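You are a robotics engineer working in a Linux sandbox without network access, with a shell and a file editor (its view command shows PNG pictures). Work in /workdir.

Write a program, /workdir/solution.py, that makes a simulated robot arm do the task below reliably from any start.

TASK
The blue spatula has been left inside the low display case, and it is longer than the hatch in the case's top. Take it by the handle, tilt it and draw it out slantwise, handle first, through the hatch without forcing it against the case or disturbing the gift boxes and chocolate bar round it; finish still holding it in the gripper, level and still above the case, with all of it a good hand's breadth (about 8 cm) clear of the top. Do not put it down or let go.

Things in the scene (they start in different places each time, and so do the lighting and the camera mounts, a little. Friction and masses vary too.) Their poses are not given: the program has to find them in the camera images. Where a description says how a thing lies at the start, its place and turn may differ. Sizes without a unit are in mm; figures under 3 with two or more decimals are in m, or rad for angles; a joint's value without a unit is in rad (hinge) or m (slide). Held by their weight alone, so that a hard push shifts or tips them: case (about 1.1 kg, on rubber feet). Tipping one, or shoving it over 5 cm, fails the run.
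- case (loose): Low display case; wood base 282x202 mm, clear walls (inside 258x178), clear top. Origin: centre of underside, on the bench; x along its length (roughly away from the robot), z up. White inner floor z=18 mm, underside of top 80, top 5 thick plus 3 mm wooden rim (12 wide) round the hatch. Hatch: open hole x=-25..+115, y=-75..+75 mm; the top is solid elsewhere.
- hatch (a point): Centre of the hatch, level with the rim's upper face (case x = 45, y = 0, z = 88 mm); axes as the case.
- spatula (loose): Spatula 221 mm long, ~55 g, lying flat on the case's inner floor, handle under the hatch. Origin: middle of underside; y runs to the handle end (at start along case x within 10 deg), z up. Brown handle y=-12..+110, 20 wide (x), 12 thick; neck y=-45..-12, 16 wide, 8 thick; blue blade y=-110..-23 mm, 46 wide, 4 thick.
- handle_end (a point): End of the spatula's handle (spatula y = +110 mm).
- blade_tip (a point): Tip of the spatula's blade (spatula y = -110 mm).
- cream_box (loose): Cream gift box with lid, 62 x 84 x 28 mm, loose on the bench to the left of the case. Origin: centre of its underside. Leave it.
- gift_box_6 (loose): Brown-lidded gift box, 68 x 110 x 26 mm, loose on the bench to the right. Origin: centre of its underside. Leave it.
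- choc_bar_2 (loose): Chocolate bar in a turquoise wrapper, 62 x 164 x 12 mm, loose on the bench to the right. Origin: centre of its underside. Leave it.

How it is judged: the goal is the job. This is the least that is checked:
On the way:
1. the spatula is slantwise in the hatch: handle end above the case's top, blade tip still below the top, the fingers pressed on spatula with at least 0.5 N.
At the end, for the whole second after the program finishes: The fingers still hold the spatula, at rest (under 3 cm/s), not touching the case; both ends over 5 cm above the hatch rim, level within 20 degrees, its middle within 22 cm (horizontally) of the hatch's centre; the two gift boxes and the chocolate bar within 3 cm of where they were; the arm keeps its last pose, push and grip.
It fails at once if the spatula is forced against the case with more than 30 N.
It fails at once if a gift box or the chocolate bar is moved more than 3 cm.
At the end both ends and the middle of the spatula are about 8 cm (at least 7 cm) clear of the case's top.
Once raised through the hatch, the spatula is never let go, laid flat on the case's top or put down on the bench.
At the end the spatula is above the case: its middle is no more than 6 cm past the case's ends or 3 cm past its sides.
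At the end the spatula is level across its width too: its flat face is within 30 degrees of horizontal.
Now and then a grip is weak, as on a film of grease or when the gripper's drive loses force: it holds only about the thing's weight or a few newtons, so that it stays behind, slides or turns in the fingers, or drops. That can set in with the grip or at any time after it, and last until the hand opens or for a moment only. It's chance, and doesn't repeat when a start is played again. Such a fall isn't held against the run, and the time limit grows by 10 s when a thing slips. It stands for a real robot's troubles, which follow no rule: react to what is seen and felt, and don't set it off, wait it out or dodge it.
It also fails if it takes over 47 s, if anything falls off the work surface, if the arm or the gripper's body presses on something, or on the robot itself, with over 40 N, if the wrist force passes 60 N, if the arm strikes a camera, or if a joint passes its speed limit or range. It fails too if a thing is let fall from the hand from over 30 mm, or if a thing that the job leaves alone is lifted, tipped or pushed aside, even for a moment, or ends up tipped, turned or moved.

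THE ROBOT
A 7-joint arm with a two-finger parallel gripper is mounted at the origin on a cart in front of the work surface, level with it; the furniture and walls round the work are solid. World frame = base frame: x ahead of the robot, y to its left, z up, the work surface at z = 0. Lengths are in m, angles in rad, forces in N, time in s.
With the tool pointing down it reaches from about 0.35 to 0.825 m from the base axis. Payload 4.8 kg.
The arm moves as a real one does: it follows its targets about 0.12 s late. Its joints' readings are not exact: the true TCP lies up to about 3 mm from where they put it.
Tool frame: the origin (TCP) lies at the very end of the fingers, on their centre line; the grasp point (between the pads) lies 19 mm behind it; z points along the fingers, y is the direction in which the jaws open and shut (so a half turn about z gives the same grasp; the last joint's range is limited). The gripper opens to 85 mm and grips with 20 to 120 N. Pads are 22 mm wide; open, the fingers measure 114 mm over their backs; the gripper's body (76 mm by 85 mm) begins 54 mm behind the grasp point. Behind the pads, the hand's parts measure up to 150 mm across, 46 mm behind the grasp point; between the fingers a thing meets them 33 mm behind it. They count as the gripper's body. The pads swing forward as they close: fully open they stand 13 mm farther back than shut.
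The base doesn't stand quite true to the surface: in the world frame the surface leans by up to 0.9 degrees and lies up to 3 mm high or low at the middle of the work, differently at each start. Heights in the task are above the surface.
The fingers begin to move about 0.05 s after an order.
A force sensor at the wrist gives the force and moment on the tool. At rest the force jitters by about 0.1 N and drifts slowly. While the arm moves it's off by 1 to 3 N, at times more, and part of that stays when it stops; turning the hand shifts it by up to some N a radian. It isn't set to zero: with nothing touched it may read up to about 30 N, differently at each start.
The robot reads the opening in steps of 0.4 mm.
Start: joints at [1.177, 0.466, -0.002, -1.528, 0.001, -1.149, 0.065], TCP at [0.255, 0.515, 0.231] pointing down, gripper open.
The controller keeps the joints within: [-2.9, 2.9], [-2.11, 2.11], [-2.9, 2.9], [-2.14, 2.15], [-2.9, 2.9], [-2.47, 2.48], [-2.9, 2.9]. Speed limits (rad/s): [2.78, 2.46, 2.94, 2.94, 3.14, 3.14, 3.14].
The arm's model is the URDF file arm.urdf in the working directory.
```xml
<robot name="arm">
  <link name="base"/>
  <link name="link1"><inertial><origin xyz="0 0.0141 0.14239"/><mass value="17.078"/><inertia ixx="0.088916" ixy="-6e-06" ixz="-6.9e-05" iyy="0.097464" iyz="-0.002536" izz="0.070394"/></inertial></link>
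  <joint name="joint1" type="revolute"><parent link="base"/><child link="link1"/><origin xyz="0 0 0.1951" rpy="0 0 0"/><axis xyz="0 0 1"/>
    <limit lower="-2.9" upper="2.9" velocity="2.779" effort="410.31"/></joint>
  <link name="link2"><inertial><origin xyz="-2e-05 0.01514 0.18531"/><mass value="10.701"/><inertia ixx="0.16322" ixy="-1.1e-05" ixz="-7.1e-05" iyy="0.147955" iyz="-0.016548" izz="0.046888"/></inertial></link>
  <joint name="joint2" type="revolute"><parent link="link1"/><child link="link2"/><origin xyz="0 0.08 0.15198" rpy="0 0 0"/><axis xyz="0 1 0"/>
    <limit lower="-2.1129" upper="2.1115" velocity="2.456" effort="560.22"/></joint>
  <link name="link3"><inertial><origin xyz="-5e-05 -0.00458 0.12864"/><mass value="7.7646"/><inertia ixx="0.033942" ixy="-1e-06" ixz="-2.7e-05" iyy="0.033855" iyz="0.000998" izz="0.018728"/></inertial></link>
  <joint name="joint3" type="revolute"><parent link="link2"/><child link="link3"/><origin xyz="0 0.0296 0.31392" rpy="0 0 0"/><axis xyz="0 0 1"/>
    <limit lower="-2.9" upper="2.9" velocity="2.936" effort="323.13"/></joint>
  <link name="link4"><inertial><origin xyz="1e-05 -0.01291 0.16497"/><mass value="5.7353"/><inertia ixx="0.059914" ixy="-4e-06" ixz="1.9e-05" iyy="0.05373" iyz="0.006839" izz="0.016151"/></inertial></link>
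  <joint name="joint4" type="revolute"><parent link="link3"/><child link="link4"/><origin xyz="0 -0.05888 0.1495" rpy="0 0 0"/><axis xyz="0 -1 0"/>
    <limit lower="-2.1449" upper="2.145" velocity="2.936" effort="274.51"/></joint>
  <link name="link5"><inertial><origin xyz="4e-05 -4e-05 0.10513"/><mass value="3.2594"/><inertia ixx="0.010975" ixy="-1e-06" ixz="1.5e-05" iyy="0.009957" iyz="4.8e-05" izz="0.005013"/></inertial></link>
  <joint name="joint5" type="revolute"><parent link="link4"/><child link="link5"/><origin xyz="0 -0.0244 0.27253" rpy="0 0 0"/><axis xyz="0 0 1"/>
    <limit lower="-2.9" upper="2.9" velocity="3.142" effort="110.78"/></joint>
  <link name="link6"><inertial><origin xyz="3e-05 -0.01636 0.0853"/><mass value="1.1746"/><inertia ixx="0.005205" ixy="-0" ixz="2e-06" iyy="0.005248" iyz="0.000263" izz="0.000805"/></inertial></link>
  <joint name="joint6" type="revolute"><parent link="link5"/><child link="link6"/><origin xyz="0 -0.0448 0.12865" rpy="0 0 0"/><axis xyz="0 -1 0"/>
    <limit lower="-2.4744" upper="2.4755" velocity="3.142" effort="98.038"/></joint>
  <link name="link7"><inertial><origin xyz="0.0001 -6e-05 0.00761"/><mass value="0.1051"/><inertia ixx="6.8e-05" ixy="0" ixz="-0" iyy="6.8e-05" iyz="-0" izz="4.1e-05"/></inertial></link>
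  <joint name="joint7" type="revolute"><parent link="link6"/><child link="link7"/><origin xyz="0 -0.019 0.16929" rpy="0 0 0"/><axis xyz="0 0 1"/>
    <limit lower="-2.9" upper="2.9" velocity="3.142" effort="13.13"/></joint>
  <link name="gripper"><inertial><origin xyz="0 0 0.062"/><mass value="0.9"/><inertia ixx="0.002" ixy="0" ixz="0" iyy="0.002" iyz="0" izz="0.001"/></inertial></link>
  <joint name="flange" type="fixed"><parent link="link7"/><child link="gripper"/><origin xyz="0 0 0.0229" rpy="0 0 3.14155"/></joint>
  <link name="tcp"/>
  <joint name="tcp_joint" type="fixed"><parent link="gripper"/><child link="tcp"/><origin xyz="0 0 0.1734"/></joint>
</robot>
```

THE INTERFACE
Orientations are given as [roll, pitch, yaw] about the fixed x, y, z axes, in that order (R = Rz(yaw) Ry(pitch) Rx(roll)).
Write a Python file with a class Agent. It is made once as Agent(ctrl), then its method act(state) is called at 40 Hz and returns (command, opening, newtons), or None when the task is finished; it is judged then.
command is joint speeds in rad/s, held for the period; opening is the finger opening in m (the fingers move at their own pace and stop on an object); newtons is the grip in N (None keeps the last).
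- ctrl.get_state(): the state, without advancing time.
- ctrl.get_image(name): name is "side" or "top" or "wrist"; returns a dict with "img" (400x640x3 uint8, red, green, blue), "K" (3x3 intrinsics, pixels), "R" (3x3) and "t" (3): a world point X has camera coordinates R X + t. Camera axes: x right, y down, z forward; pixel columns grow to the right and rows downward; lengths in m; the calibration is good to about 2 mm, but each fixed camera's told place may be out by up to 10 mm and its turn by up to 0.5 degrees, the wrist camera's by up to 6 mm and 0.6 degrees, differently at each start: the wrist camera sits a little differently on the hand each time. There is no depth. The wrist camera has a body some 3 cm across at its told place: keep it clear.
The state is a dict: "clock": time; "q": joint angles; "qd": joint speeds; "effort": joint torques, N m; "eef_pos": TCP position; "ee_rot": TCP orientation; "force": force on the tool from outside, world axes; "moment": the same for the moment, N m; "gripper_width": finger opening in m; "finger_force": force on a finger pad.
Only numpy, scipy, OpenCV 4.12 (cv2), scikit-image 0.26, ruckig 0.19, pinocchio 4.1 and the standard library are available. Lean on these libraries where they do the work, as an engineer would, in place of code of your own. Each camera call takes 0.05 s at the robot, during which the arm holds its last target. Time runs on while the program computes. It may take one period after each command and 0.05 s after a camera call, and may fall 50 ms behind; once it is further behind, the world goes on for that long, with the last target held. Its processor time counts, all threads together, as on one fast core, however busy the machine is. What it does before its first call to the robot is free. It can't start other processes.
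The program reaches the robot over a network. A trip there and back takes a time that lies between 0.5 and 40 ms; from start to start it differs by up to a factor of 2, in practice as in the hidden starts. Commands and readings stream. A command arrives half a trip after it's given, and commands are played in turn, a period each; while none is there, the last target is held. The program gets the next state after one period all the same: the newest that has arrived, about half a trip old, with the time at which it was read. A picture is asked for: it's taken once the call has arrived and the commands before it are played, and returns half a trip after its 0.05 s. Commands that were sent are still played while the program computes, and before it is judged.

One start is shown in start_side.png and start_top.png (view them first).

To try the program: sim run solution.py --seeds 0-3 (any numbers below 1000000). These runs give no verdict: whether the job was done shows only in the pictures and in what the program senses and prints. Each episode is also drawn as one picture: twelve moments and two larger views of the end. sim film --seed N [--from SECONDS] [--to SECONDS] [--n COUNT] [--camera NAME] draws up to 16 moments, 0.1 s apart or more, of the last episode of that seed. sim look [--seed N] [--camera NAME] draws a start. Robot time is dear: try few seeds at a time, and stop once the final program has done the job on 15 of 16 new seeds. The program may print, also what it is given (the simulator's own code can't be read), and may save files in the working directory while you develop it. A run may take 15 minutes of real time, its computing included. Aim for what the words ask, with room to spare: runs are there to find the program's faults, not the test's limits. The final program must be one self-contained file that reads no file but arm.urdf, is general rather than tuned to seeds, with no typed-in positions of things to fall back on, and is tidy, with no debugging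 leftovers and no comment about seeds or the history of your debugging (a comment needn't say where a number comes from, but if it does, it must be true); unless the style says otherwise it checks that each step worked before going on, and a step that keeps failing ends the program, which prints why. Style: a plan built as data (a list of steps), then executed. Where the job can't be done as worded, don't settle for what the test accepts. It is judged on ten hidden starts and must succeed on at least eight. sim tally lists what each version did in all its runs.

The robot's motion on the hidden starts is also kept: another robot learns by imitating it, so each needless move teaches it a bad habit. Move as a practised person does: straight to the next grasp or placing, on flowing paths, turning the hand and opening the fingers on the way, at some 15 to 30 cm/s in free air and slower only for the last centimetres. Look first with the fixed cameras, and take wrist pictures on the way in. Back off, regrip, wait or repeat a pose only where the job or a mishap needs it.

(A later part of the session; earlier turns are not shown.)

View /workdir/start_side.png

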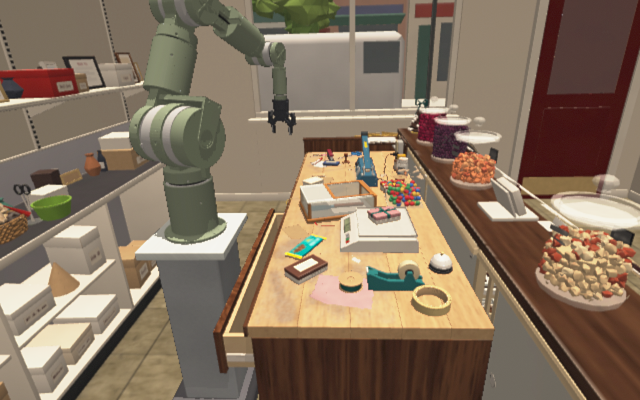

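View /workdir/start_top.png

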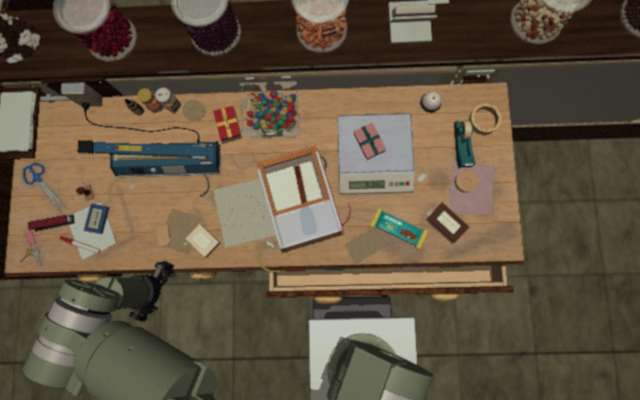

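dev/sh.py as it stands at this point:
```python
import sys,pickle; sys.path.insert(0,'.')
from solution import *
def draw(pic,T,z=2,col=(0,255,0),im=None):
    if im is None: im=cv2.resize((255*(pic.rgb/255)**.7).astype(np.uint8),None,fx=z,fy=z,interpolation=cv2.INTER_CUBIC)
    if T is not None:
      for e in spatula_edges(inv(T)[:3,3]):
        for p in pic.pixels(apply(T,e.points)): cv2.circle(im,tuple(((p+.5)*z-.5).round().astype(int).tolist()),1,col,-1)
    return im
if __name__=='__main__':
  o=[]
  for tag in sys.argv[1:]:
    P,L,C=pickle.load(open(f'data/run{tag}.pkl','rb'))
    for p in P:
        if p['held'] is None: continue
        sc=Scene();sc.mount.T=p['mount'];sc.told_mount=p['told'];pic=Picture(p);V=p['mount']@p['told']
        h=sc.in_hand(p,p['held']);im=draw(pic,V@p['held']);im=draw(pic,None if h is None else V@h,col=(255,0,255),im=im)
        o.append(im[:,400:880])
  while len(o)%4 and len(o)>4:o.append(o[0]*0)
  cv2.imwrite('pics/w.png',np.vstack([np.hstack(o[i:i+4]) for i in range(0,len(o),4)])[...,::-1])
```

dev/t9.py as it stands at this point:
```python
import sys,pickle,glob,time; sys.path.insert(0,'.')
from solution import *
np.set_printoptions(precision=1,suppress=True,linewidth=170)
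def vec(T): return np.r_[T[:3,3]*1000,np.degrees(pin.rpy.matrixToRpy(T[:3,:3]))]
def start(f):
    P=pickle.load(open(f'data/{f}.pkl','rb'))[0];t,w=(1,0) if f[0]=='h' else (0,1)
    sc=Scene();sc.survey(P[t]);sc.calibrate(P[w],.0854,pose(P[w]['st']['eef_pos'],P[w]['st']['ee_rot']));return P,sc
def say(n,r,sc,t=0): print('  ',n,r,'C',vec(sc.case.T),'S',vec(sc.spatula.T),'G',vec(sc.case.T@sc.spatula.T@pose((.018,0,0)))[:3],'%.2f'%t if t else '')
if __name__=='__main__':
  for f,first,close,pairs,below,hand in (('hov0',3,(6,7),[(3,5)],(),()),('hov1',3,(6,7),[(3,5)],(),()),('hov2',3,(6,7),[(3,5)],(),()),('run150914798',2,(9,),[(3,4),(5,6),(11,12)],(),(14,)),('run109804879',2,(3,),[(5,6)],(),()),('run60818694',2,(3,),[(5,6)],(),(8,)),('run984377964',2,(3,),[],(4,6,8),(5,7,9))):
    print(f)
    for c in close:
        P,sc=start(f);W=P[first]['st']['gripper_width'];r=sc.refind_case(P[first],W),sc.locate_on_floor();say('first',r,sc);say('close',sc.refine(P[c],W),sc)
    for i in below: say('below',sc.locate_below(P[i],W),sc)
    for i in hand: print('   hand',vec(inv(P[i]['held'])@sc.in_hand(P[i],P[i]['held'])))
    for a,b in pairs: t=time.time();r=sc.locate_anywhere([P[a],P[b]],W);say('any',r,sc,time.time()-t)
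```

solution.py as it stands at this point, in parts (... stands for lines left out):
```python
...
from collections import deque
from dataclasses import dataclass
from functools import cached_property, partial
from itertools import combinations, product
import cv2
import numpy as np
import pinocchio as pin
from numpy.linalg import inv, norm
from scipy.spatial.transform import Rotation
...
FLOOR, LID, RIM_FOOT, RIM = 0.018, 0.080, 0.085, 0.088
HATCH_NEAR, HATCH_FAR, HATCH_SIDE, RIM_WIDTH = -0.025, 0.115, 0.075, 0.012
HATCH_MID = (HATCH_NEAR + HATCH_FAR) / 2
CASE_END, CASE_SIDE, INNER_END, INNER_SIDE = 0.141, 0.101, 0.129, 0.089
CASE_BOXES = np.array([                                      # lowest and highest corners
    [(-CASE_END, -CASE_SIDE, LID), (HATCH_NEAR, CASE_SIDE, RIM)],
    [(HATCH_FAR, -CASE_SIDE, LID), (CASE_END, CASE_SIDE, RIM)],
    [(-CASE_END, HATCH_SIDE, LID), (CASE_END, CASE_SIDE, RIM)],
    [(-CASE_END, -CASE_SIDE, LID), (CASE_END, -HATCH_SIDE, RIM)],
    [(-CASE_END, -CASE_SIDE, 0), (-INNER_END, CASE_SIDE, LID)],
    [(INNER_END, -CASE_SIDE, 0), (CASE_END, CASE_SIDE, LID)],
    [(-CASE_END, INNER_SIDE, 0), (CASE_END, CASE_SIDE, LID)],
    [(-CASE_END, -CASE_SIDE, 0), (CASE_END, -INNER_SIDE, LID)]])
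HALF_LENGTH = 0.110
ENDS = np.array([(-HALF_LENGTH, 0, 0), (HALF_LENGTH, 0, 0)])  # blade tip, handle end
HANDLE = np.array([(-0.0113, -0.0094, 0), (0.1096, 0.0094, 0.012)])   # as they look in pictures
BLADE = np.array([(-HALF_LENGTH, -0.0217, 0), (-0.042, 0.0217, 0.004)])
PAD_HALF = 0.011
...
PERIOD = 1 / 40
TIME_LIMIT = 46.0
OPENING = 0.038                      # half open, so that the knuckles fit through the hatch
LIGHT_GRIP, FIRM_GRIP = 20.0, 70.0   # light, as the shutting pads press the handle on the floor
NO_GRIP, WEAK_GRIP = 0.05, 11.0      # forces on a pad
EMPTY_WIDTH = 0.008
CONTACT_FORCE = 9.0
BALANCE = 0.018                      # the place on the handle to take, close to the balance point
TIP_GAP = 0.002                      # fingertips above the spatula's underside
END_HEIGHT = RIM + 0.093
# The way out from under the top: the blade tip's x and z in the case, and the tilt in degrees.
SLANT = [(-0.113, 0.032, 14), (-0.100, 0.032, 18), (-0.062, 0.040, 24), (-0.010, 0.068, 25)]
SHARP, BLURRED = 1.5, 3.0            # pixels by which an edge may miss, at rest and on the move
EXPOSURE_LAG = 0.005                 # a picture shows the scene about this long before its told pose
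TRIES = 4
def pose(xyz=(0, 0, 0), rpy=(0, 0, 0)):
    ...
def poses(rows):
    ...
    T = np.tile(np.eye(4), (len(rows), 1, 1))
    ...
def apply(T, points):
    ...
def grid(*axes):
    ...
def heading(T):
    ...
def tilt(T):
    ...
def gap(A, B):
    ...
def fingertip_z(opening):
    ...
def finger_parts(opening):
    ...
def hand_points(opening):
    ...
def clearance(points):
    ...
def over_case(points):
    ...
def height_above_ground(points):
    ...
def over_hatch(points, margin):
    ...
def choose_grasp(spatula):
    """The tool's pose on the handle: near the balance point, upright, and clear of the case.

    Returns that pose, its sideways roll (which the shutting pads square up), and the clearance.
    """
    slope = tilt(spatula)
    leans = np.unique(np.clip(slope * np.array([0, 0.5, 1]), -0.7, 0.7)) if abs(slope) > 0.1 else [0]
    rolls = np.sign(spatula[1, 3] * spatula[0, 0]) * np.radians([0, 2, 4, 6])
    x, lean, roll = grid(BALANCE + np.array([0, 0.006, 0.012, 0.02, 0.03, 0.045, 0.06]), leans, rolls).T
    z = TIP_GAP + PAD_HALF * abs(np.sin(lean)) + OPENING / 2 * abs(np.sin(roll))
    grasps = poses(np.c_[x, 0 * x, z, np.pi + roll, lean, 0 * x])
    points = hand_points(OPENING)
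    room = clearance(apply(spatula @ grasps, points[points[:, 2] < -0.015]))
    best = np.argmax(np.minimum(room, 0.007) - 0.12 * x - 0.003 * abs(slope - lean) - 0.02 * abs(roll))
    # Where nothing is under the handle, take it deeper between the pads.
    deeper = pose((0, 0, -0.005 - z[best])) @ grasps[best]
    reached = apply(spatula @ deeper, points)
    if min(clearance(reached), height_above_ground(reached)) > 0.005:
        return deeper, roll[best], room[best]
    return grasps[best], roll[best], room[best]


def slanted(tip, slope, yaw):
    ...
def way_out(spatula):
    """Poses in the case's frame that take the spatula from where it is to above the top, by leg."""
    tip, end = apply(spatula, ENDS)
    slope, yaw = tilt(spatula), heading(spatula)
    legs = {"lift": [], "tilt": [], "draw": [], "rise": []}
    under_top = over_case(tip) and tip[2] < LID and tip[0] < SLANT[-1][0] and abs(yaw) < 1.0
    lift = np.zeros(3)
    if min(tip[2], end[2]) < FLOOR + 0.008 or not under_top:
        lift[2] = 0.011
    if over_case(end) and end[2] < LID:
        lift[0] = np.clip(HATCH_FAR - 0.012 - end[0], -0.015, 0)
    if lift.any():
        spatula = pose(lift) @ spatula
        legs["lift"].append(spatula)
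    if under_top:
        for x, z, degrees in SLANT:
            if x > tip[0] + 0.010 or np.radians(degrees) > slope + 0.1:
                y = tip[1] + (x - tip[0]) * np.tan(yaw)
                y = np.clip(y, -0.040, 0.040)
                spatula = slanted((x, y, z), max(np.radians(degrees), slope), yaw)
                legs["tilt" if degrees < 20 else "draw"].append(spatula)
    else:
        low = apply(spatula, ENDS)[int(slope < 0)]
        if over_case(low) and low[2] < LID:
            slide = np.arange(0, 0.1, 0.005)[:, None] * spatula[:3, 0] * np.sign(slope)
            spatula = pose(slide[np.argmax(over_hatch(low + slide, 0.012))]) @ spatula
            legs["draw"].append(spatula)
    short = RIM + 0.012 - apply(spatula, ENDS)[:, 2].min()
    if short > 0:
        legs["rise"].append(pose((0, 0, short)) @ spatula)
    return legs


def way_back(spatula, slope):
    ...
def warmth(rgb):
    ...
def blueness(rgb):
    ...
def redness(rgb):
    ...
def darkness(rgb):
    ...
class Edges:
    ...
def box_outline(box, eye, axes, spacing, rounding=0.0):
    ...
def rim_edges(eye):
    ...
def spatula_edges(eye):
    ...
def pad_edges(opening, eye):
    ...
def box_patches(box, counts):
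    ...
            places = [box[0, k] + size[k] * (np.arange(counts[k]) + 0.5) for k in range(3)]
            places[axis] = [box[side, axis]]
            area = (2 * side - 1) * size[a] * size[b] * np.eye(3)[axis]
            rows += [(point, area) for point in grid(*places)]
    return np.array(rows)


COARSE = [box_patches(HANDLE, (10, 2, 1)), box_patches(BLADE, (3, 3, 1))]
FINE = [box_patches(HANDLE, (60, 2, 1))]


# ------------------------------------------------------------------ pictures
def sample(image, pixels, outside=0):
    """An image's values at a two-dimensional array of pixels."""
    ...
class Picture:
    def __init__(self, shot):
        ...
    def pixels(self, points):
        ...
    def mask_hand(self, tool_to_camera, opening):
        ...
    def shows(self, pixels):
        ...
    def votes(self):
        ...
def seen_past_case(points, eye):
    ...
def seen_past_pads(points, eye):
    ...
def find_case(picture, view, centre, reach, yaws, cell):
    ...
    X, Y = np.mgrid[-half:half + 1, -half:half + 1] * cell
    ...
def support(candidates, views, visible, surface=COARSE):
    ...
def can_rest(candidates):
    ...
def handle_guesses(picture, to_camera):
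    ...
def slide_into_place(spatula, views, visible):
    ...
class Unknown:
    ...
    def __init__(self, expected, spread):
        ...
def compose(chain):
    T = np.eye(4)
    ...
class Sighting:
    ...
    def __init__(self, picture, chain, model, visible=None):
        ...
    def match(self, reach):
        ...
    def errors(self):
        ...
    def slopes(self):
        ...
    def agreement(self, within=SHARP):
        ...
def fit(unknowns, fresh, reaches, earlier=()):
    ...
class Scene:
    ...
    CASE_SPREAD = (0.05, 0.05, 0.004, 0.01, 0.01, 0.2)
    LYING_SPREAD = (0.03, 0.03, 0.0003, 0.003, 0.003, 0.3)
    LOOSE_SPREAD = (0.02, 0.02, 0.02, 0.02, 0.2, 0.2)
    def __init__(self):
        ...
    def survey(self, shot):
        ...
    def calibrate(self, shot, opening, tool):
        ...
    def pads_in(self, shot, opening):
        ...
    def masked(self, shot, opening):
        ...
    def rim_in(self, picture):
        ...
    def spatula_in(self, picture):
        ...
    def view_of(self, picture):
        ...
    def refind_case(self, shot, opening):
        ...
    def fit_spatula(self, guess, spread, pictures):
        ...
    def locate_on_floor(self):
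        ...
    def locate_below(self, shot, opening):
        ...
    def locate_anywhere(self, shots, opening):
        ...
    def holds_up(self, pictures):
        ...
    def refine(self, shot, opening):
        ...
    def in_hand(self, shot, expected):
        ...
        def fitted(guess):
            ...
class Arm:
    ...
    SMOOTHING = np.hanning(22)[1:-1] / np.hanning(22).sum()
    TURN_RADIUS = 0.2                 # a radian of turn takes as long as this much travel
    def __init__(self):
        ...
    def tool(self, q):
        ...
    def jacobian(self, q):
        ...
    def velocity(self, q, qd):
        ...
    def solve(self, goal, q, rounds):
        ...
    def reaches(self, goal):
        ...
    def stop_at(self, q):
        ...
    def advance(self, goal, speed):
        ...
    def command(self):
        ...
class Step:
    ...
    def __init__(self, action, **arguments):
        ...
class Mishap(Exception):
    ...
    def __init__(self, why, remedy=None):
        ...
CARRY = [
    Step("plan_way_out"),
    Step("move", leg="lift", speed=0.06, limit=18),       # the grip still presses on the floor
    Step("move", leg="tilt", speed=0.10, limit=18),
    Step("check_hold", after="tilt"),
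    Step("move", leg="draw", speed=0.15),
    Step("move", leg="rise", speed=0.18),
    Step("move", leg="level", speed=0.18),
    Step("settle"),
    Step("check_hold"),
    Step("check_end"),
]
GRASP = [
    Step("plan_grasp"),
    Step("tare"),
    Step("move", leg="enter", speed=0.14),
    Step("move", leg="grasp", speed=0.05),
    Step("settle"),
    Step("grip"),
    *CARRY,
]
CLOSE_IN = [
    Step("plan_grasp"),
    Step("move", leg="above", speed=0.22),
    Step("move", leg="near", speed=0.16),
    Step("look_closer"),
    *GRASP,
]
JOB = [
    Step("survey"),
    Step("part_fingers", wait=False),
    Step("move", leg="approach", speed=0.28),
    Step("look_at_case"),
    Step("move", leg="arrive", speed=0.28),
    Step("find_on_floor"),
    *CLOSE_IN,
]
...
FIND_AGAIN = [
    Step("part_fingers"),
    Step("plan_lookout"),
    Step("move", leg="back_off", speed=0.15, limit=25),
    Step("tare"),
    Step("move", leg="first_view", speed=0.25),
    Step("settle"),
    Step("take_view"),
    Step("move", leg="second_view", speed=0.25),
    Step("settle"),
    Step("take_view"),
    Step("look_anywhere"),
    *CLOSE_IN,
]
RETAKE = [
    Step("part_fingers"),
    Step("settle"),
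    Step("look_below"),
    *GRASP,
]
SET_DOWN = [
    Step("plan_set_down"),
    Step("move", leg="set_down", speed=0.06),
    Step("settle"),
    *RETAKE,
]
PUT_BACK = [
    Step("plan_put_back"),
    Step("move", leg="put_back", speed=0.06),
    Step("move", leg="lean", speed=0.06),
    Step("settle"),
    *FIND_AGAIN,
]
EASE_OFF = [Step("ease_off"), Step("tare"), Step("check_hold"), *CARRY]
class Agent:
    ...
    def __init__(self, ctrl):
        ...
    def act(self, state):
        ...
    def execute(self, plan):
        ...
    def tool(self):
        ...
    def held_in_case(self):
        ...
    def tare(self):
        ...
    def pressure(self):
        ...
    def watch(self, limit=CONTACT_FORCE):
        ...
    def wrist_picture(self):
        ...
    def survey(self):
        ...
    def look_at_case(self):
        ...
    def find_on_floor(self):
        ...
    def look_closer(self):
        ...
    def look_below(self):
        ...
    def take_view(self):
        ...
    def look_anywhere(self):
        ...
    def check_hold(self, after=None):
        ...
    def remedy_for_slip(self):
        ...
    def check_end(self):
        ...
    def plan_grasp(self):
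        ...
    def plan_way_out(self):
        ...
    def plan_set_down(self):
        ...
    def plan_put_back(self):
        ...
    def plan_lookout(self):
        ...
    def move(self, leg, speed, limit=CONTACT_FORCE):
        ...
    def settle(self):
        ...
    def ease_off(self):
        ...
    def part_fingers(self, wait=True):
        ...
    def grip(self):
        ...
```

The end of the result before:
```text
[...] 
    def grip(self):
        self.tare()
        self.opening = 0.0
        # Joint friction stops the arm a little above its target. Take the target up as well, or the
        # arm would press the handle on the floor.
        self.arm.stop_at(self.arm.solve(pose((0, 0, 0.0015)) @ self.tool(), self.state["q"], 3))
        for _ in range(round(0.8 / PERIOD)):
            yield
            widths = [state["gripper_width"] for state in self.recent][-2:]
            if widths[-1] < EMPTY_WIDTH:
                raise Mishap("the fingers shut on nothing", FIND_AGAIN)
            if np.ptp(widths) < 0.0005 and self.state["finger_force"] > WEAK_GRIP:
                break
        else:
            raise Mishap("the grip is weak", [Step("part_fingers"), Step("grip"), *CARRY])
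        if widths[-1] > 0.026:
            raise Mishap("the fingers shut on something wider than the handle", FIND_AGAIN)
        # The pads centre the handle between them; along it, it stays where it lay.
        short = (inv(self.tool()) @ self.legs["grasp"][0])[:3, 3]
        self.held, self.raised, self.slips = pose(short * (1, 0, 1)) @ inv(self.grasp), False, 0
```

```bash
cd /workdir; cat > dev/t10.py <<'E'
import sys,pickle,glob; sys.path.insert(0,'.')
from solution import *
seen=set()
for f in sorted(glob.glob('data/run*.pkl')):
    P,L,C=pickle.load(open(f,'rb'));key=tuple(P[0]['t'].round(4))
    if key in seen or len(P)<5: continue
    seen.add(key);sc=Scene();top=Picture(P[0]);score=find_case(top,top.view,(.6,0),.45,np.radians(np.arange(-64,65,4)),.004)[1]
    sc.survey(P[0]);sc.calibrate(P[1],.0854,pose(P[1]['st']['eef_pos'],P[1]['st']['ee_rot']));c0=sc.case.T
    ok=sc.refind_case(P[2],.0379),sc.locate_on_floor();pic=sc.picture
    def ag(s): s.match(4);return s.agreement(BLURRED)
    a=ag(sc.rim_in(pic)),ag(sc.spatula_in(pic))
    px=pic.pixels(apply(sc.view_of(pic)[1]@sc.spatula.T,grid(np.linspace(.01,.09,30),(-.003,.003),[.012])))[None];c=sample(pic.rgb,px)[0];hue=(c[:,0]-c[:,1])/(c[:,0]-c[:,2])
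    d=np.abs(apply(c0,[(.045,0,0)])-apply(sc.case.T,[(.045,0,0)]))[0,:2].max()
    ok2=sc.refine(P[3],.0379);pic=sc.masked(P[3],.0379);b=ag(sc.rim_in(pic)),ag(sc.spatula_in(pic));h=[]
    for p in [p for p in P if p['held'] is not None][:2]:
        sc.mount.T=p['mount'];H=sc.in_hand(p,p['held'])
        if H is None: h.append(None);continue
        s=Sighting(Picture(p),[p['mount']@p['told'],H],spatula_edges,seen_past_pads);s.match(3);h.append((round(float(s.agreement()),2),round(float(np.degrees(gap(H,p['held'])[1])),1)))
    print(f[8:17],'top %.2f err %.0f pads %.2f'%(score,d*1e3,sc.pads.agreement()),'first %.2f %.2f'%a,'hue %.2f warm %.2f'%(np.median(hue),np.median(warmth(c))),'close %.2f %.2f'%b,h)
E
OMP_NUM_THREADS=1 python3 dev/t10.py; sed -n 326,766p solution.py; awk 'length>115' solution.py | wc -l
```

```text
109804879 top 0.22 err 9 pads 1.00 first 0.99 1.00 hue 0.78 warm 0.53 close 1.00 1.00 [(1.0, 0.4), (1.0, 0.7)]
150914798 top 0.24 err 13 pads 1.00 first 0.75 0.77 hue 0.77 warm 0.48 close 1.00 0.96 [(1.0, 0.3), (1.0, 0.4)]
171986108 top 0.25 err 18 pads 1.00 first 1.00 0.97 hue 0.70 warm 0.29 close 1.00 0.93 [(1.0, 1.5)]
435040409 top 0.26 err 9 pads 1.00 first 0.99 1.00 hue 0.78 warm 0.52 close 0.99 0.99 [(1.0, 0.3), (1.0, 0.3)]
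435041615 top 0.30 err 8 pads 1.00 first 0.98 1.00 hue 0.84 warm 0.32 close 1.00 1.00 [(1.0, 1.0), (1.0, 0.9)]
435041660 top 0.22 err 2 pads 1.00 first 0.99 1.00 hue 0.78 warm 0.50 close 0.99 1.00 [(1.0, 0.5), (1.0, 0.6)]
450094610 top 0.25 err 13 pads 1.00 first 0.99 1.00 hue 0.73 warm 0.27 close 1.00 0.94 [(1.0, 0.2), (0.9, 0.2)]
450164645 top 0.23 err 11 pads 1.00 first 0.98 1.00 hue 0.73 warm 0.30 close 1.00 0.94 [(1.0, 1.0), (1.0, 0.8)]
450233364 top 0.28 err 11 pads 1.00 first 0.98 1.00 hue 0.78 warm 0.50 close 1.00 0.93 [(1.0, 1.1), (1.0, 0.8)]
529950656 top 0.27 err 11 pads 0.89 first 0.86 0.81 hue 0.84 warm 0.32 close 0.91 0.94 [(1.0, 1.6), (1.0, 59.4)]
572747094 top 0.29 err 6 pads 0.92 first 1.00 1.00 hue 0.78 warm 0.26 close 1.00 0.93 [(1.0, 0.5), (0.73, 60.6)]
589321215 top 0.30 err 6 pads 1.00 first 0.98 1.00 hue 0.79 warm 0.52 close 0.99 1.00 [(1.0, 0.8), (1.0, 0.2)]
589323755 top 0.33 err 3 pads 1.00 first 0.98 1.00 hue 0.78 warm 0.53 close 1.00 0.99 [(1.0, 0.8), (1.0, 6.2)]
589325938 top 0.25 err 2 pads 1.00 first 0.98 1.00 hue 0.78 warm 0.53 close 0.99 0.93 [(1.0, 0.2), (1.0, 0.1)]
60818694. top 0.28 err 12 pads 1.00 first 0.99 1.00 hue 0.74 warm 0.31 close 1.00 0.93 [(1.0, 0.6), (0.97, 1.9)]
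878415614 top 0.24 err 10 pads 1.00 first 0.99 1.00 hue 0.78 warm 0.54 close 1.00 0.94 [(1.0, 1.0), (1.0, 0.2)]
984377964 top 0.31 err 3 pads 1.00 first 0.99 1.00 hue 0.78 warm 0.56 close 1.00 0.93 [(1.0, 0.7), (1.0, 0.4)]

    def shows(self, pixels):
        """Whether each pixel is inside the picture and not behind the hand."""
        return sample(self.hand, pixels, outside=1) == 0

    @cached_property
    def votes(self):
        """Maps for the handle and the blade: +1 where the colour is theirs, else -1, 0 if masked."""
        red, green, blue = map(np.float32, cv2.split(self.rgb))
        warm = (red - blue) / (red + blue + 10)
        handle = (warm > 0.2) & (red - green > 0.65 * (red - blue))
        blade = warm < -0.17
        return [cv2.blur(np.where(self.hand, 0, 2 * np.float32(m) - 1), (3, 3)) for m in (handle, blade)]


def seen_past_case(points, eye):
    """Whether each point is in plain sight of the eye, both in the case's frame."""
    share = (RIM - points[..., 2:]) / (eye[2] - points[..., 2:])
    crossing = points + share * (eye - points)
    return (share[..., 0] < 0) | over_hatch(crossing, 0.004) | ~(over_case(crossing) | over_case(points))


def seen_past_pads(points, eye):
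    """Whether each point, in the tool frame, is before the shut fingers or shows beyond their tips."""
    at_tips = eye[0] + (points[..., 0] - eye[0]) * eye[2] / np.minimum(eye[2] - points[..., 2], -0.01)
    return np.maximum(points[..., 0], at_tips) > PAD_HALF + 0.006


def find_case(picture, view, centre, reach, yaws, cell):
    """The case's pose at which the warm rim stands out most from the pale floor and top."""
    half = int(0.12 / cell)
    size = 2 * (half + int(reach / cell)) + 1
    corner = np.array(centre) - size // 2 * cell
    plane = np.array([[0, cell, corner[0]], [cell, 0, corner[1]], [0, 0, RIM], [0, 0, 1]])
    plan = cv2.warpPerspective(picture.rgb, picture.K @ view[:3] @ plane, (size, size),
                               flags=cv2.INTER_LINEAR | cv2.WARP_INVERSE_MAP)
    plan = warmth(np.float32(plan))
    X, Y = np.mgrid[-half:half + 1, -half:half + 1] * cell
    best_score, best = -np.inf, None
    for yaw in yaws:
        x, y = X * np.cos(yaw) + Y * np.sin(yaw), Y * np.cos(yaw) - X * np.sin(yaw)
        out = np.maximum(abs(x) - (HATCH_FAR - HATCH_MID), abs(y) - HATCH_SIDE)
        rim = (out > 0) & (out < RIM_WIDTH)
        pale = ((out < 0) & (out > -0.025)) | ((abs(x + 0.097) < 0.013) & (abs(y) < HATCH_SIDE))
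        kernel = np.float32(rim / rim.sum() - pale / pale.sum())
        _, score, _, (j, i) = cv2.minMaxLoc(cv2.matchTemplate(plan, kernel, cv2.TM_CCORR))
        if score > best_score:
            hatch = corner + (np.array([i, j]) + half) * cell
            best_score, best = score, pose((*hatch, 0), (0, 0, yaw)) @ pose((-HATCH_MID, 0, 0))
    return best, best_score


def support(candidates, views, visible, surface=COARSE):
    """For each spatula pose, the area it would cover in the right colours less that in wrong ones.

    A view is a picture and the pose that takes the candidates' frame to its camera's.
    """
    total = np.zeros(len(candidates))
    for picture, to_camera in views:
        eye = inv(to_camera)[:3, 3]
        own_eye = np.einsum("nji,nj->ni", candidates[:, :3, :3], eye - candidates[:, :3, 3])
        for patches, votes in zip(surface, picture.votes):
            centres, areas = patches.swapaxes(0, 1)
            points = apply(candidates, centres)
            seen = apply(to_camera, points)
            facing = np.maximum(own_eye @ areas.T - (centres * areas).sum(1), 0)
            covered = facing / np.maximum(seen[..., 2], 0.02) ** 3 * visible(points, eye)
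            total += (covered * sample(votes, picture.pixels(seen))).sum(1)
    return total


def can_rest(candidates):
    """Whether each spatula pose lies on the case or the bench, neither afloat nor sunk in."""
    spine = apply(candidates, np.linspace((-HALF_LENGTH, 0, 0.002), (HALF_LENGTH, 0, 0.006), 16))
    room = np.minimum(height_above_ground(spine), clearance(spine))
    return (room > -0.006) & (room < 0.014)


def handle_guesses(picture, to_camera):
    """For each long, handle-coloured blob in a picture, the resting poses that would put it there."""
    to_case, found = inv(to_camera), []
    blobs, _ = cv2.findContours(np.uint8(picture.votes[0] > 0), cv2.RETR_EXTERNAL, cv2.CHAIN_APPROX_SIMPLE)
    for blob in sorted(blobs, key=cv2.contourArea, reverse=True)[:12]:
        corners = cv2.boxPoints(cv2.minAreaRect(blob))
        middles = (corners + np.roll(corners, 1, axis=0)) / 2
        ends = max(middles[0::2], middles[1::2], key=lambda pair: norm(pair[0] - pair[1]))
        rays = np.c_[ends, (1, 1)] @ inv(picture.K).T @ to_case[:3, :3].T
        heights = grid(*[np.arange(0.006, 0.18, 0.006)] * 2)
        points = to_case[:3, 3] + rays * ((heights - to_case[2, 3]) / rays[:, 2])[..., None]
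        length = norm(points[:, 0] - points[:, 1], axis=1)
        points = points[(length > 0.03) & (length < 0.135) & (norm(points[:, 0, :2], axis=1) < 0.35)]
        if len(points) == 0:
            continue
        # Either way round, and either end of the blob may be cut short by something in front.
        start, stop = np.vstack([points, points[:, ::-1]]).swapaxes(0, 1)
        along = stop - start
        angles = np.c_[0 * along[:, 0], -np.arcsin(along[:, 2] / norm(along, axis=1)),
                       np.arctan2(along[:, 1], along[:, 0])]
        guesses = np.vstack([poses(np.c_[place, angles]) @ pose((-x, 0, -HANDLE[1, 2] / 2))
                             for place, x in zip((start, stop), HANDLE[:, 0])])
        guesses = guesses[can_rest(guesses)]
        if len(guesses):
            found.append(guesses)
    return found


def slide_into_place(spatula, views, visible):
    """The pose shifted along its length to the best support; its long edges cannot tell that."""
    shifts = np.arange(-0.024, 0.025, 0.002)
    shifted = spatula @ poses(grid(shifts, [0], [0], [0], [0], [0]))
    return shifted[np.argmax(support(shifted, views, visible, FINE) * (1 - abs(shifts)))]


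# ------------------------------------------------------------------ pose fitting
class Unknown:
    """A pose to be fitted, with its expected value and spreads along and about its own axes."""

    def __init__(self, expected, spread):
        self.T = self.expected = expected
        self.spread = np.array(spread)


def compose(chain):
    T = np.eye(4)
    for link in chain:
        T = T @ (link.T if isinstance(link, Unknown) else link)
    return T


class Sighting:
    """A thing's outline in one picture. The chain of poses leads from the thing to the camera.

    `visible` tells which points are in sight, in the frame that the thing's own pose is given in.
    """

    def __init__(self, picture, chain, model, visible=None):
        self.picture, self.chain, self.model, self.visible = picture, chain, model, visible
        self.points, self.normals, self.found = np.zeros((0, 3)), np.zeros((0, 2)), np.zeros((0, 2))
        self.sought = 0

    def match(self, reach):
        """Find the picture's edge within some pixels of each point of the outline."""
        picture, T = self.picture, compose(self.chain)
        steps = np.arange(-reach - 3, reach + 4)
        matches, self.sought = [np.zeros((0, 7))], 0
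        for edges in self.model(inv(T)[:3, 3]):
            if len(edges.points) == 0:
                continue
            at, ahead, beside = (picture.pixels(apply(T, edges.points + 1e-3 * d))
                                 for d in (0, edges.along, edges.outward))
            normal = (ahead - at)[:, ::-1] * (1, -1)
            normal /= norm(normal, axis=1, keepdims=True) + 1e-9
            normal *= np.sign(((beside - at) * normal).sum(1, keepdims=True))
            line = at[:, None] + steps[:, None] * normal[:, None]
            rgb, shown = sample(picture.rgb, line), picture.shows(line)
            value = cv2.blur(edges.colour(rgb), (3, 1))
            contrast = (value[:, 1:-5] - value[:, 5:-1]) * (shown[:, :-6] & shown[:, 6:])
            in_sight = shown[:, reach] & shown[:, reach + 6]
            if self.visible:
                eye = inv(compose(self.chain[:-1]))[:3, 3]
                in_sight &= self.visible(apply(compose(self.chain[-1:]), edges.points), eye)
            best = np.argmax(contrast * (1 - 0.3 * (steps[3:-3] / reach) ** 2), axis=1)
            # The edge's place to a fraction of a pixel, from how the two colours mix across it.
            rows = np.arange(len(at))
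            across = rgb[rows[:, None], best[:, None] + np.arange(1, 6)]
            span = across[:, 0] - across[:, -1]
            mix = np.einsum("nkc,nc->nk", across - across[:, -1:], span) / ((span ** 2).sum(1)[:, None] + 1)
            offset = best - reach + np.clip(mix, 0, 1).sum(1) - 2.5
            good = in_sight & (contrast[rows, best] > 0.06)
            matches.append(np.c_[edges.points, normal, at + offset[:, None] * normal][good])
            self.sought += in_sight.sum()
        self.points, self.normals, self.found = np.split(np.vstack(matches), [3, 5], axis=1)

    def errors(self):
        at = self.picture.pixels(apply(compose(self.chain), self.points))
        return ((at - self.found) * self.normals).sum(1)

    def slopes(self):
        """For each unknown in the chain, how the errors change as it moves in its own frame."""
        seen = apply(compose(self.chain), self.points)
        push = self.normals * self.picture.K.diagonal()[:2] / seen[:, 2:]
        push = np.c_[push, -(push * seen[:, :2]).sum(1) / seen[:, 2]]
        for i, link in enumerate(self.chain, 1):
            if isinstance(link, Unknown):
                local = push @ compose(self.chain[:i])[:3, :3]
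                yield link, np.c_[local, np.cross(apply(compose(self.chain[i:]), self.points), local)]

    def agreement(self, within=SHARP):
        """The share of the outline in sight that lies on edges in the picture."""
        return (abs(self.errors()) < within).sum() / max(self.sought, 16)


def fit(unknowns, fresh, reaches, earlier=()):
    """Robust Gauss-Newton fit of poses to outlines; the fresh ones are matched anew each round."""
    columns = {u: slice(6 * i, 6 * i + 6) for i, u in enumerate(unknowns)}
    weight = np.concatenate([u.spread for u in unknowns]) ** -2.0
    for reach in reaches:
        for sighting in fresh:
            sighting.match(reach)
        for scale in (reach, reach / 2):
            H = np.diag(weight)
            g = weight * np.concatenate([pin.log6(inv(u.expected) @ u.T).vector for u in unknowns])
            for sighting in (*earlier, *fresh):
                error = sighting.errors()
                J = np.zeros((len(error), len(weight)))
                for unknown, slope in sighting.slopes():
                    if unknown in columns:
                        J[:, columns[unknown]] = slope
                weighted = J.T / (1 + (error / scale) ** 2) ** 2
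                H += weighted @ J
                g += weighted @ error
            step = -np.linalg.solve(H, g)
            for unknown, column in columns.items():
                unknown.T = unknown.T @ pin.exp6(step[column]).homogeneous


class Scene:
    """What the pictures have shown: the case in the world, the spatula in the case, and how far
    the wrist camera sits from its told place. Each method says whether it saw what it sought."""
    CASE_SPREAD = (0.05, 0.05, 0.004, 0.01, 0.01, 0.2)
    LYING_SPREAD = (0.03, 0.03, 0.0003, 0.003, 0.003, 0.3)
    LOOSE_SPREAD = (0.02, 0.02, 0.02, 0.02, 0.2, 0.2)

    def __init__(self):
        self.mount = Unknown(np.eye(4), (0.003, 0.003, 0.003, 0.005, 0.005, 0.005))
        self.case = self.spatula = self.told_mount = None
        self.picture = None               # the wrist picture being searched
        self.pads = None                  # the open fingers' sighting
        self.sightings = []               # others that were taken at rest and still hold

    def survey(self, shot):
        """Find the case in the top camera's picture, anywhere within the arm's reach ahead."""
        picture = Picture(shot)
        case, score = find_case(picture, picture.view, (0.6, 0), 0.45, np.radians(np.arange(-64, 65, 4)), 0.004)
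        self.case = Unknown(case, self.CASE_SPREAD)
        return score > 0.12

    def calibrate(self, shot, opening, tool):
        """Place the wrist camera on the hand, from a picture taken at rest."""
        self.told_mount = Picture(shot).view @ tool
        self.pads = self.pads_in(shot, opening)
        fit([self.mount], [self.pads], (14, 8, 4, 3))
        return self.pads.agreement() > 0.4

    def pads_in(self, shot, opening):
        return Sighting(Picture(shot), [self.mount, self.told_mount], partial(pad_edges, opening))

    def masked(self, shot, opening):
        picture = Picture(shot)
        picture.mask_hand(self.mount.T @ self.told_mount, opening)
        return picture

    def rim_in(self, picture):
        return Sighting(picture, [self.mount, picture.view, self.case], rim_edges)

    def spatula_in(self, picture):
        return Sighting(picture, [self.mount, picture.view, self.case, self.spatula], spatula_edges, seen_past_case)

    def view_of(self, picture):
        return picture, compose([self.mount, picture.view, self.case])

    def refind_case(self, shot, opening):
        """Find the case afresh in a wrist picture, near where it was last seen."""
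        self.picture = self.masked(shot, opening)
        hatch = apply(self.case.T, [(HATCH_MID, 0, 0)])[0, :2]
        yaws = heading(self.case.T) + np.radians([-5, -2.5, 0, 2.5, 5])
        case, _ = find_case(self.picture, self.mount.T @ self.picture.view, hatch, 0.036, yaws, 0.003)
        self.case = Unknown(case, self.CASE_SPREAD)
        rim = self.rim_in(self.picture)
        fit([self.case], [rim], (8, 4))
        self.sightings = []
        return rim.agreement(BLURRED) > 0.5

    def fit_spatula(self, guess, spread, pictures):
        """Fit the spatula's pose from a guess; return its outlines in the pictures."""
        self.spatula = Unknown(guess, spread)
        outlines = [self.spatula_in(picture) for picture in pictures]
        fit([self.spatula], outlines, (8, 5))
        self.spatula.T = slide_into_place(self.spatula.T, [*map(self.view_of, pictures)], seen_past_case)
        fit([self.spatula], outlines, (5, 3))
        return outlines

    def locate_on_floor(self):
        """Find the spatula lying flat on the floor, in the last picture."""
        lying = poses(grid((-0.015, 0), np.linspace(-0.04, 0.04, 21), [FLOOR],
                           [0], [0], np.radians(np.linspace(-14, 14, 11))))
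        guess = lying[np.argmax(support(lying, [self.view_of(self.picture)], seen_past_case))]
        outline, = self.fit_spatula(guess, self.LYING_SPREAD, [self.picture])
        return outline.agreement(BLURRED) > 0.5

    def locate_below(self, shot, opening):
        """Find the spatula on the floor again, from inside the hatch."""
        self.picture = self.masked(shot, opening)
        return self.locate_on_floor() and self.holds_up([self.picture])

    def locate_anywhere(self, shots, opening):
        """Find the case, and the spatula however it lies, in wrist pictures from different places."""
        if not self.refind_case(shots[-1], opening):
            return False
        pictures = [self.masked(shot, opening) for shot in shots]
        rims = [*map(self.rim_in, pictures)]
        fit([self.case], rims, (5, 3))
        views, guesses, fits = [*map(self.view_of, pictures)], [], []
        for family in (family for view in views for family in handle_guesses(*view)):
            scores = support(family, views, seen_past_case)
            guesses.append((scores.max(), family[np.argmax(scores)]))
        for _, guess in sorted(guesses, key=lambda entry: -entry[0])[:5]:
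            outlines = self.fit_spatula(guess, self.LOOSE_SPREAD, pictures)
            fits.append((sum(s.agreement() ** 3 * s.sought for s in outlines), self.spatula, outlines))
        if not fits:
            return False
        _, self.spatula, outlines = max(fits, key=lambda entry: entry[0])
        flat = pose((*self.spatula.T[:2, 3], FLOOR), (0, 0, heading(self.spatula.T)))
        if abs(apply(self.spatula.T, ENDS)[:, 2] - FLOOR).max() < 0.006:
            outlines = self.fit_spatula(flat, self.LYING_SPREAD, pictures)
        self.sightings = rims + outlines
        return self.holds_up(pictures)

    def holds_up(self, pictures):
        """Whether the spatula's outline, as fitted, lies sharply on edges in one of the pictures."""
        outlines = [*map(self.spatula_in, pictures)]
        for outline in outlines:
            outline.match(3)
        return max(outline.agreement() for outline in outlines) > 0.6

    def refine(self, shot, opening):
        """Improve all three poses with a closer wrist picture."""
        picture = self.masked(shot, opening)
        rim, outline, pads = self.rim_in(picture), self.spatula_in(picture), self.pads_in(shot, opening)
        if not self.sightings:
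            fit([self.case], [rim], (16, 8))
        fit([self.mount, self.case, self.spatula], [rim, outline, pads], (8, 5, 3), [self.pads, *self.sightings])
        return min(rim.agreement(BLURRED), outline.agreement(BLURRED)) > 0.5

    def in_hand(self, shot, expected):
        """The spatula's pose in the tool frame, or None if its handle is not seen there."""
        picture, to_camera = Picture(shot), self.mount.T @ self.told_mount
        views = [(picture, to_camera)]

        def fitted(guess):
            held = Unknown(slide_into_place(guess, views, seen_past_pads), (0.02, 0.002, 0.0005, 0.02, 0.3, 0.03))
            outline = Sighting(picture, [to_camera, held], spatula_edges, seen_past_pads)
            fit([held], [outline], (8, 5, 3))
            return outline.agreement(), held.T

        agreement, held = fitted(expected)
        if agreement < 0.8 or gap(held, expected)[1] > 0.05:
            turns = poses(grid([0], [0], [-0.004], [np.pi], np.radians(np.arange(-30, 115, 3)), [0]))
            slides = poses(grid(np.arange(-0.085, 0.025, 0.005), [0], [-0.008], [0], [0], [0]))
            candidates = (turns[:, None] @ slides).reshape(-1, 4, 4)
            best = candidates[np.argmax(support(candidates, views, seen_past_pads))]
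            agreement, held = max((agreement, held), fitted(best), key=lambda pair: pair[0])
        return held if agreement > 0.55 else None


# ------------------------------------------------------------------ the arm
class Arm:
    """A lead pose runs in straight lines from goal to goal; the joints follow its running
    average, which rounds the corners and smooths every start and stop."""
    SMOOTHING = np.hanning(22)[1:-1] / np.hanning(22).sum()
    TURN_RADIUS = 0.2                 # a radian of turn takes as long as this much travel

    def __init__(self):
        self.model = pin.buildModelFromUrdf("arm.urdf")
        self.data = self.model.createData()
        self.tcp = self.model.getFrameId("tcp")
        self.target = self.lead = self.lead_q = self.recent = None

    def tool(self, q):
        pin.framesForwardKinematics(self.model, self.data, q)
        return self.data.oMf[self.tcp].homogeneous

    def jacobian(self, q):
        return pin.computeFrameJacobian(self.model, self.data, q, self.tcp, pin.LOCAL_WORLD_ALIGNED)

    def velocity(self, q, qd):
        return self.jacobian(np.array(q))[:3] @ qd

    def solve(self, goal, q, rounds):
        """Joint angles near q that put the tool at the goal, sparing joints near their limits."""
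        low, high = self.model.lowerPositionLimit + 0.04, self.model.upperPositionLimit - 0.04
        high[3] = -0.3                # the elbow stays bent
        for _ in range(rounds):
            freedom = np.clip(np.minimum(q - low, high - q) / 0.25, 0.02, 1)
            T = self.tool(q)
            error = np.r_[goal[:3, 3] - T[:3, 3], pin.log3(goal[:3, :3] @ T[:3, :3].T)]
            J = self.jacobian(q)
            step = freedom * (J.T @ np.linalg.solve(J * freedom @ J.T + 1e-4 * np.eye(6), error))
            q = np.clip(q + step / max(1, abs(step).max() / 0.2), low, high)
        return q

    def reaches(self, goal):
        distance, angle = gap(self.tool(self.solve(goal, self.lead_q, 40)), goal)
        return distance < 0.001 and angle < 0.01

    def stop_at(self, q):
        """Drop what is left of the motion."""
        q = np.array(q)
        self.lead, self.lead_q = self.tool(q), q
        self.recent = deque([q] * len(self.SMOOTHING), len(self.SMOOTHING))
        if self.target is None:
            self.target = q

    def advance(self, goal, speed):
        """Move the lead pose one period towards the goal; say whether it is there."""
        distance, angle = gap(self.lead, goal)
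        share = min(1, speed * PERIOD / max(distance, self.TURN_RADIUS * angle, 1e-9))
        turn = pin.log3(self.lead[:3, :3].T @ goal[:3, :3])
        self.lead = pin.SE3(self.lead[:3, :3] @ pin.exp3(share * turn),
                            self.lead[:3, 3] + share * (goal[:3, 3] - self.lead[:3, 3])).homogeneous
        self.lead_q = self.solve(self.lead, self.lead_q, 3)
        return share == 1

    def command(self):
        self.recent.append(self.lead_q)
        speeds = (self.SMOOTHING @ np.array(self.recent) - self.target) / PERIOD
        speeds /= max(1, (abs(speeds) / (0.6 * self.model.velocityLimit)).max())
        self.target = self.target + speeds * PERIOD
        return speeds


# ------------------------------------------------------------------ the plan
class Step:
    """One of the Agent's actions, by name, with its arguments."""

    def __init__(self, action, **arguments):
        self.action, self.arguments = action, arguments


class Mishap(Exception):
    """A step went wrong. The remedy is the list of steps to go on with; without one, give up."""

    def __init__(self, why, remedy=None):
        super().__init__(why)
        self.remedy = remedy


CARRY = [
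    Step("plan_way_out"),
    Step("move", leg="lift", speed=0.06, limit=18),       # the grip still presses on the floor
    Step("move", leg="tilt", speed=0.10, limit=18),
1
```

```bash
cd /workdir; python3 dev/sh.py 589323755
```

View /workdir/pics/w.png

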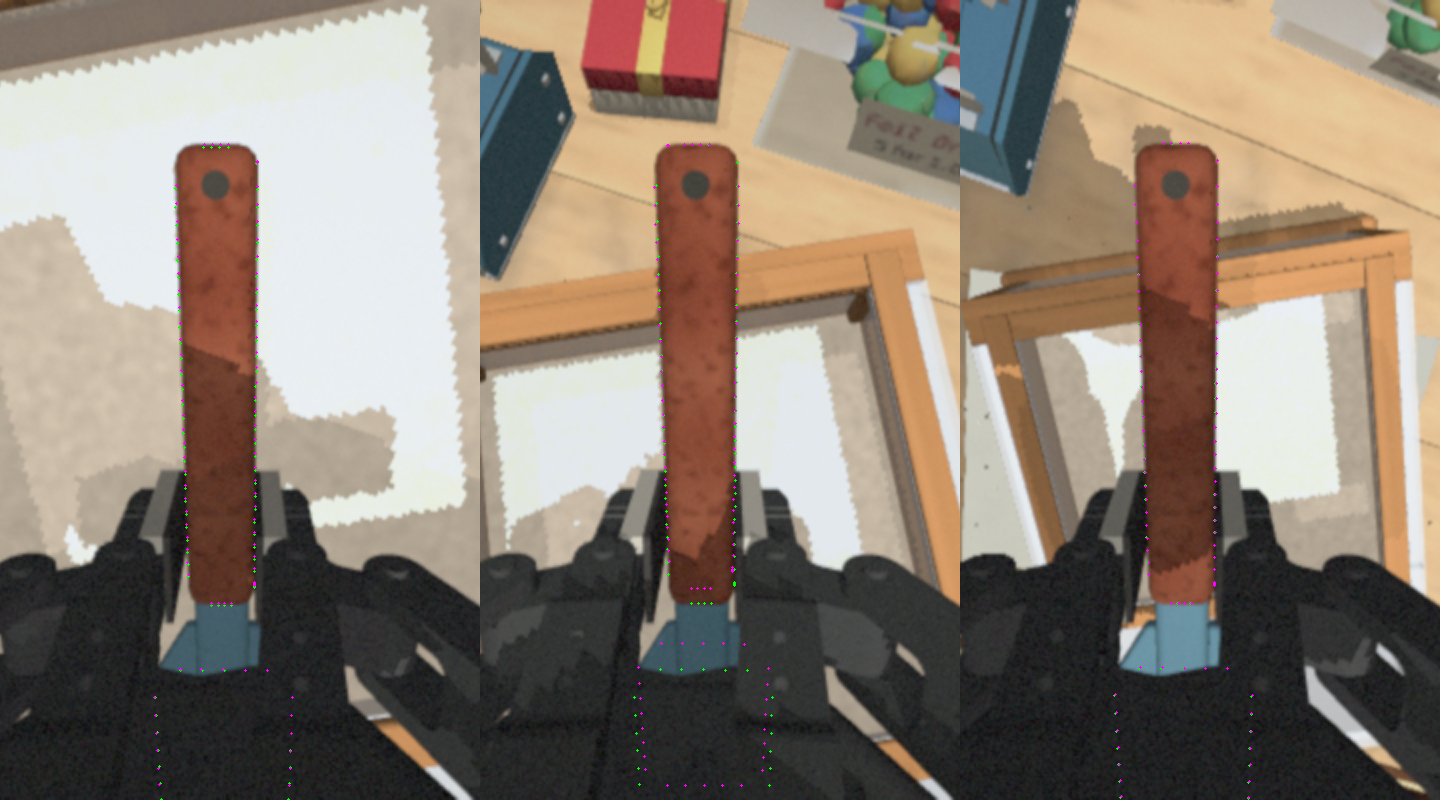

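```bash
cd /workdir; python3 - <<'E'
s=open('solution.py').read()
def rep(a,b):
    global s
    assert s.count(a)==1,(s.count(a),a)
    s=s.replace(a,b)
a=s.index("        def fitted(guess):");b=s.index("# ------------------------------------------------------------------ the arm")
s=s[:a]+'''        def guesses():
            yield expected
            yield slide_into_place(expected, views, seen_past_pads)
            turns = poses(grid([0], [0], [-0.004], [np.pi], np.radians(np.arange(-30, 115, 3)), [0]))
            slides = poses(grid(np.arange(-0.085, 0.025, 0.005), [0], [-0.008], [0], [0], [0]))
            candidates = (turns[:, None] @ slides).reshape(-1, 4, 4)
            best = candidates[np.argmax(support(candidates, views, seen_past_pads))]
            yield slide_into_place(best, views, seen_past_pads)

        found, to_beat = None, 0.55
        for guess in guesses():
            held = Unknown(guess, (0.02, 0.002, 0.0005, 0.02, 0.3, 0.03))
            outline = Sighting(picture, [to_camera, held], spatula_edges, seen_past_pads)
            fit([held], [outline], (8, 5, 3))
            if outline.agreement() > to_beat:
                found, to_beat = held.T, outline.agreement() + 0.05
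            if to_beat > 0.97:
                break
        return found


'''+s[b:]
rep('''    """Whether each point, in the tool frame, is before the shut fingers or shows beyond their tips."""
''','''    """Whether each point, in the tool frame, shows before, beyond or between the shut fingers."""
''')
rep('''    return np.maximum(points[..., 0], at_tips) > PAD_HALF + 0.006
''','''    between = (abs(points[..., 1]) < 0.005) & (at_tips > -0.042)
    return between | (np.maximum(points[..., 0], at_tips) > PAD_HALF + 0.006)
''')
rep("(warm > 0.2)","(warm > 0.16)")
rep('''        case, score = find_case(picture, picture.view, (0.6, 0), 0.45, np.radians(np.arange(-64, 65, 4)), 0.004)
''','''        yaws = np.radians(np.arange(-64, 65, 4))
        case, score = find_case(picture, picture.view, (0.6, 0), 0.45, yaws, 0.004)
''')
rep("""                y = tip[1] + (x - tip[0]) * np.tan(yaw)
                y = np.clip(y, -0.040, 0.040)
""","""                y = np.clip(tip[1] + (x - tip[0]) * np.tan(yaw), -0.040, 0.040)
""")
rep("COARSE = [box","# The spatula's surface, for the handle's colour map and the blade's.\nCOARSE = [box")
rep("# the place on the handle to take, close to the balance point","# where to take the handle: near the spatula's middle")
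rep("near the balance point, upright","near the spatula's middle, upright")
s=s.replace("BALANCE =","GRASP_X =").replace("BALANCE","GRASP_X")
open('solution.py','w').write(s)
E
cat > dev/t11.py <<'E'
import sys,pickle,glob; sys.path.insert(0,'.')
from solution import *
for f in sorted(glob.glob('data/run*.pkl')):
    P,L,C=pickle.load(open(f,'rb'));sc=Scene();h=[]
    for p in [p for p in P if p['held'] is not None][:6]:
        sc.mount.T=p['mount'];sc.told_mount=p['told'];H=sc.in_hand(p,p['held'])
        if H is None: h.append('None');continue
        s=Sighting(Picture(p),[p['mount']@p['told'],H],spatula_edges,seen_past_pads);s.match(3);d,a=gap(H,p['held']);h.append('%.2f/%.1fmm/%.1f'%(s.agreement(),d*1e3,np.degrees(a)))
    print(f[8:17],*h,sep='  ')
E
OMP_NUM_THREADS=1 python3 dev/t11.py; OMP_NUM_THREADS=1 python3 dev/t9.py | grep -E 'any|below' | cut -c1-130
```

```text
109804879  1.00/1.3mm/0.1  1.00/0.3mm/0.6  1.00/0.4mm/0.5
112049612
150914798  1.00/1.1mm/0.4  1.00/11.8mm/0.4  1.00/0.0mm/0.1
171986108  1.00/0.7mm/1.8
318585324
318675999
318702622
435040409  1.00/4.3mm/0.3  1.00/4.3mm/0.3  1.00/4.2mm/0.3
435041615  1.00/8.2mm/1.1  1.00/8.2mm/0.9  1.00/8.2mm/1.0
435041660  1.00/1.8mm/0.3  1.00/1.8mm/0.4  1.00/1.8mm/0.4
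449603710  1.00/0.8mm/0.8  1.00/0.8mm/0.1
450094610  1.00/0.3mm/0.2  0.93/0.2mm/0.1
450164645  1.00/0.6mm/0.8  1.00/0.1mm/0.8
450233364  1.00/0.3mm/1.1  1.00/0.2mm/0.9
529950656  1.00/2.0mm/1.6  0.96/20.4mm/58.9  0.96/19.1mm/59.5  None  None  None
572747094  1.00/0.9mm/0.3  0.76/10.2mm/92.3  None  None  None  None
589321215  1.00/0.7mm/0.6  1.00/0.7mm/0.1  1.00/0.5mm/0.3
589323755  1.00/0.7mm/0.8  1.00/0.3mm/0.8  1.00/0.2mm/0.1
589325938  1.00/1.2mm/0.2  1.00/0.7mm/0.4  0.98/0.7mm/0.3  1.00/0.6mm/0.2
589342475  1.00/9.8mm/0.8  1.00/11.0mm/0.3  1.00/11.2mm/0.2
60818694.  1.00/1.6mm/0.5  0.98/2.1mm/3.6
648654016  1.00/2.6mm/1.7  0.72/70.2mm/57.3  0.53/74.1mm/85.0  0.41/74.9mm/79.9  0.61/68.2mm/79.9  0.45/71.0mm/75.7
785129741  1.00/2.6mm/1.7  0.67/64.9mm/54.2  None  None  0.81/0.5mm/2.3  0.94/1.4mm/2.3
859388129  1.00/1.3mm/0.1  1.00/0.7mm/0.2
878415614  1.00/0.7mm/1.0  1.00/0.4mm/0.4
984377964  1.00/13.0mm/0.7  1.00/22.5mm/0.4  1.00/0.4mm/0.3  1.00/1.3mm/1.2
   any True C [527.1 199.   -0.1  -0.1   0.4  32.2] S [-9.6 -1.4 18.3  0.  -0.1 -1.7] G [535.3 201.9  18.1] 1.24
   any True C [532.3 240.5   3.3   0.6   0.3   9.2] S [-2.1 11.6 18.2 -0.  -0.1  2.7] G [546.1 255.2  21.6] 1.23
   any True C [495.  213.5   0.7   0.4  -0.4  -2.3] S [-6.4  5.4 18.5  0.  -0.1 -8.1] G [506.4 215.7  19.3] 1.08
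   any True C [475.7 308.7  -3.6  -0.4  -0.5  -4.8] S [-11.    9.6  17.9   0.    0.   -6.7] G [483.1 315.8  14.3] 1.20
   any True C [475.8 308.7  -3.5  -0.4  -0.5  -4.8] S [-11.1   9.7  17.9   0.    0.   -6.7] G [483.  315.8  14.3] 1.22
   any True C [475.8 308.6  -3.4  -0.5  -0.5  -4.8] S [70.3 12.7 87.   0.1  0.1 -3.2] G [564.  313.7  84.3] 1.19
   any True C [511.  228.7   2.5   0.2   0.2   7. ] S [-19.5   4.4  17.9  -0.    0.1   7.6] G [508.6 235.3  20.4] 1.74
   any True C [503.2 228.5  -1.1  -0.    0.1  25.1] S [ 32.3  15.2  56.1   0.  -19.8   6.5] G [540.5 264.9  61. ] 1.44
   below True C [520.1 192.9  -1.1  -0.3  -0.1  25.8] S [-4.8 -4.9 18.2  0.  -0.  -2.4] G [534.5 193.6  17.1] 
   below True C [520.1 192.9  -1.1  -0.3  -0.1  25.8] S [-5.5 -4.5 18.2  0.   0.  -2.2] G [533.6 193.8  17.2] 
   below True C [520.1 192.9  -1.1  -0.3  -0.1  25.8] S [-6.5 -3.9 18.   0.   0.  -2. ] G [532.4 193.8  16.9]
```

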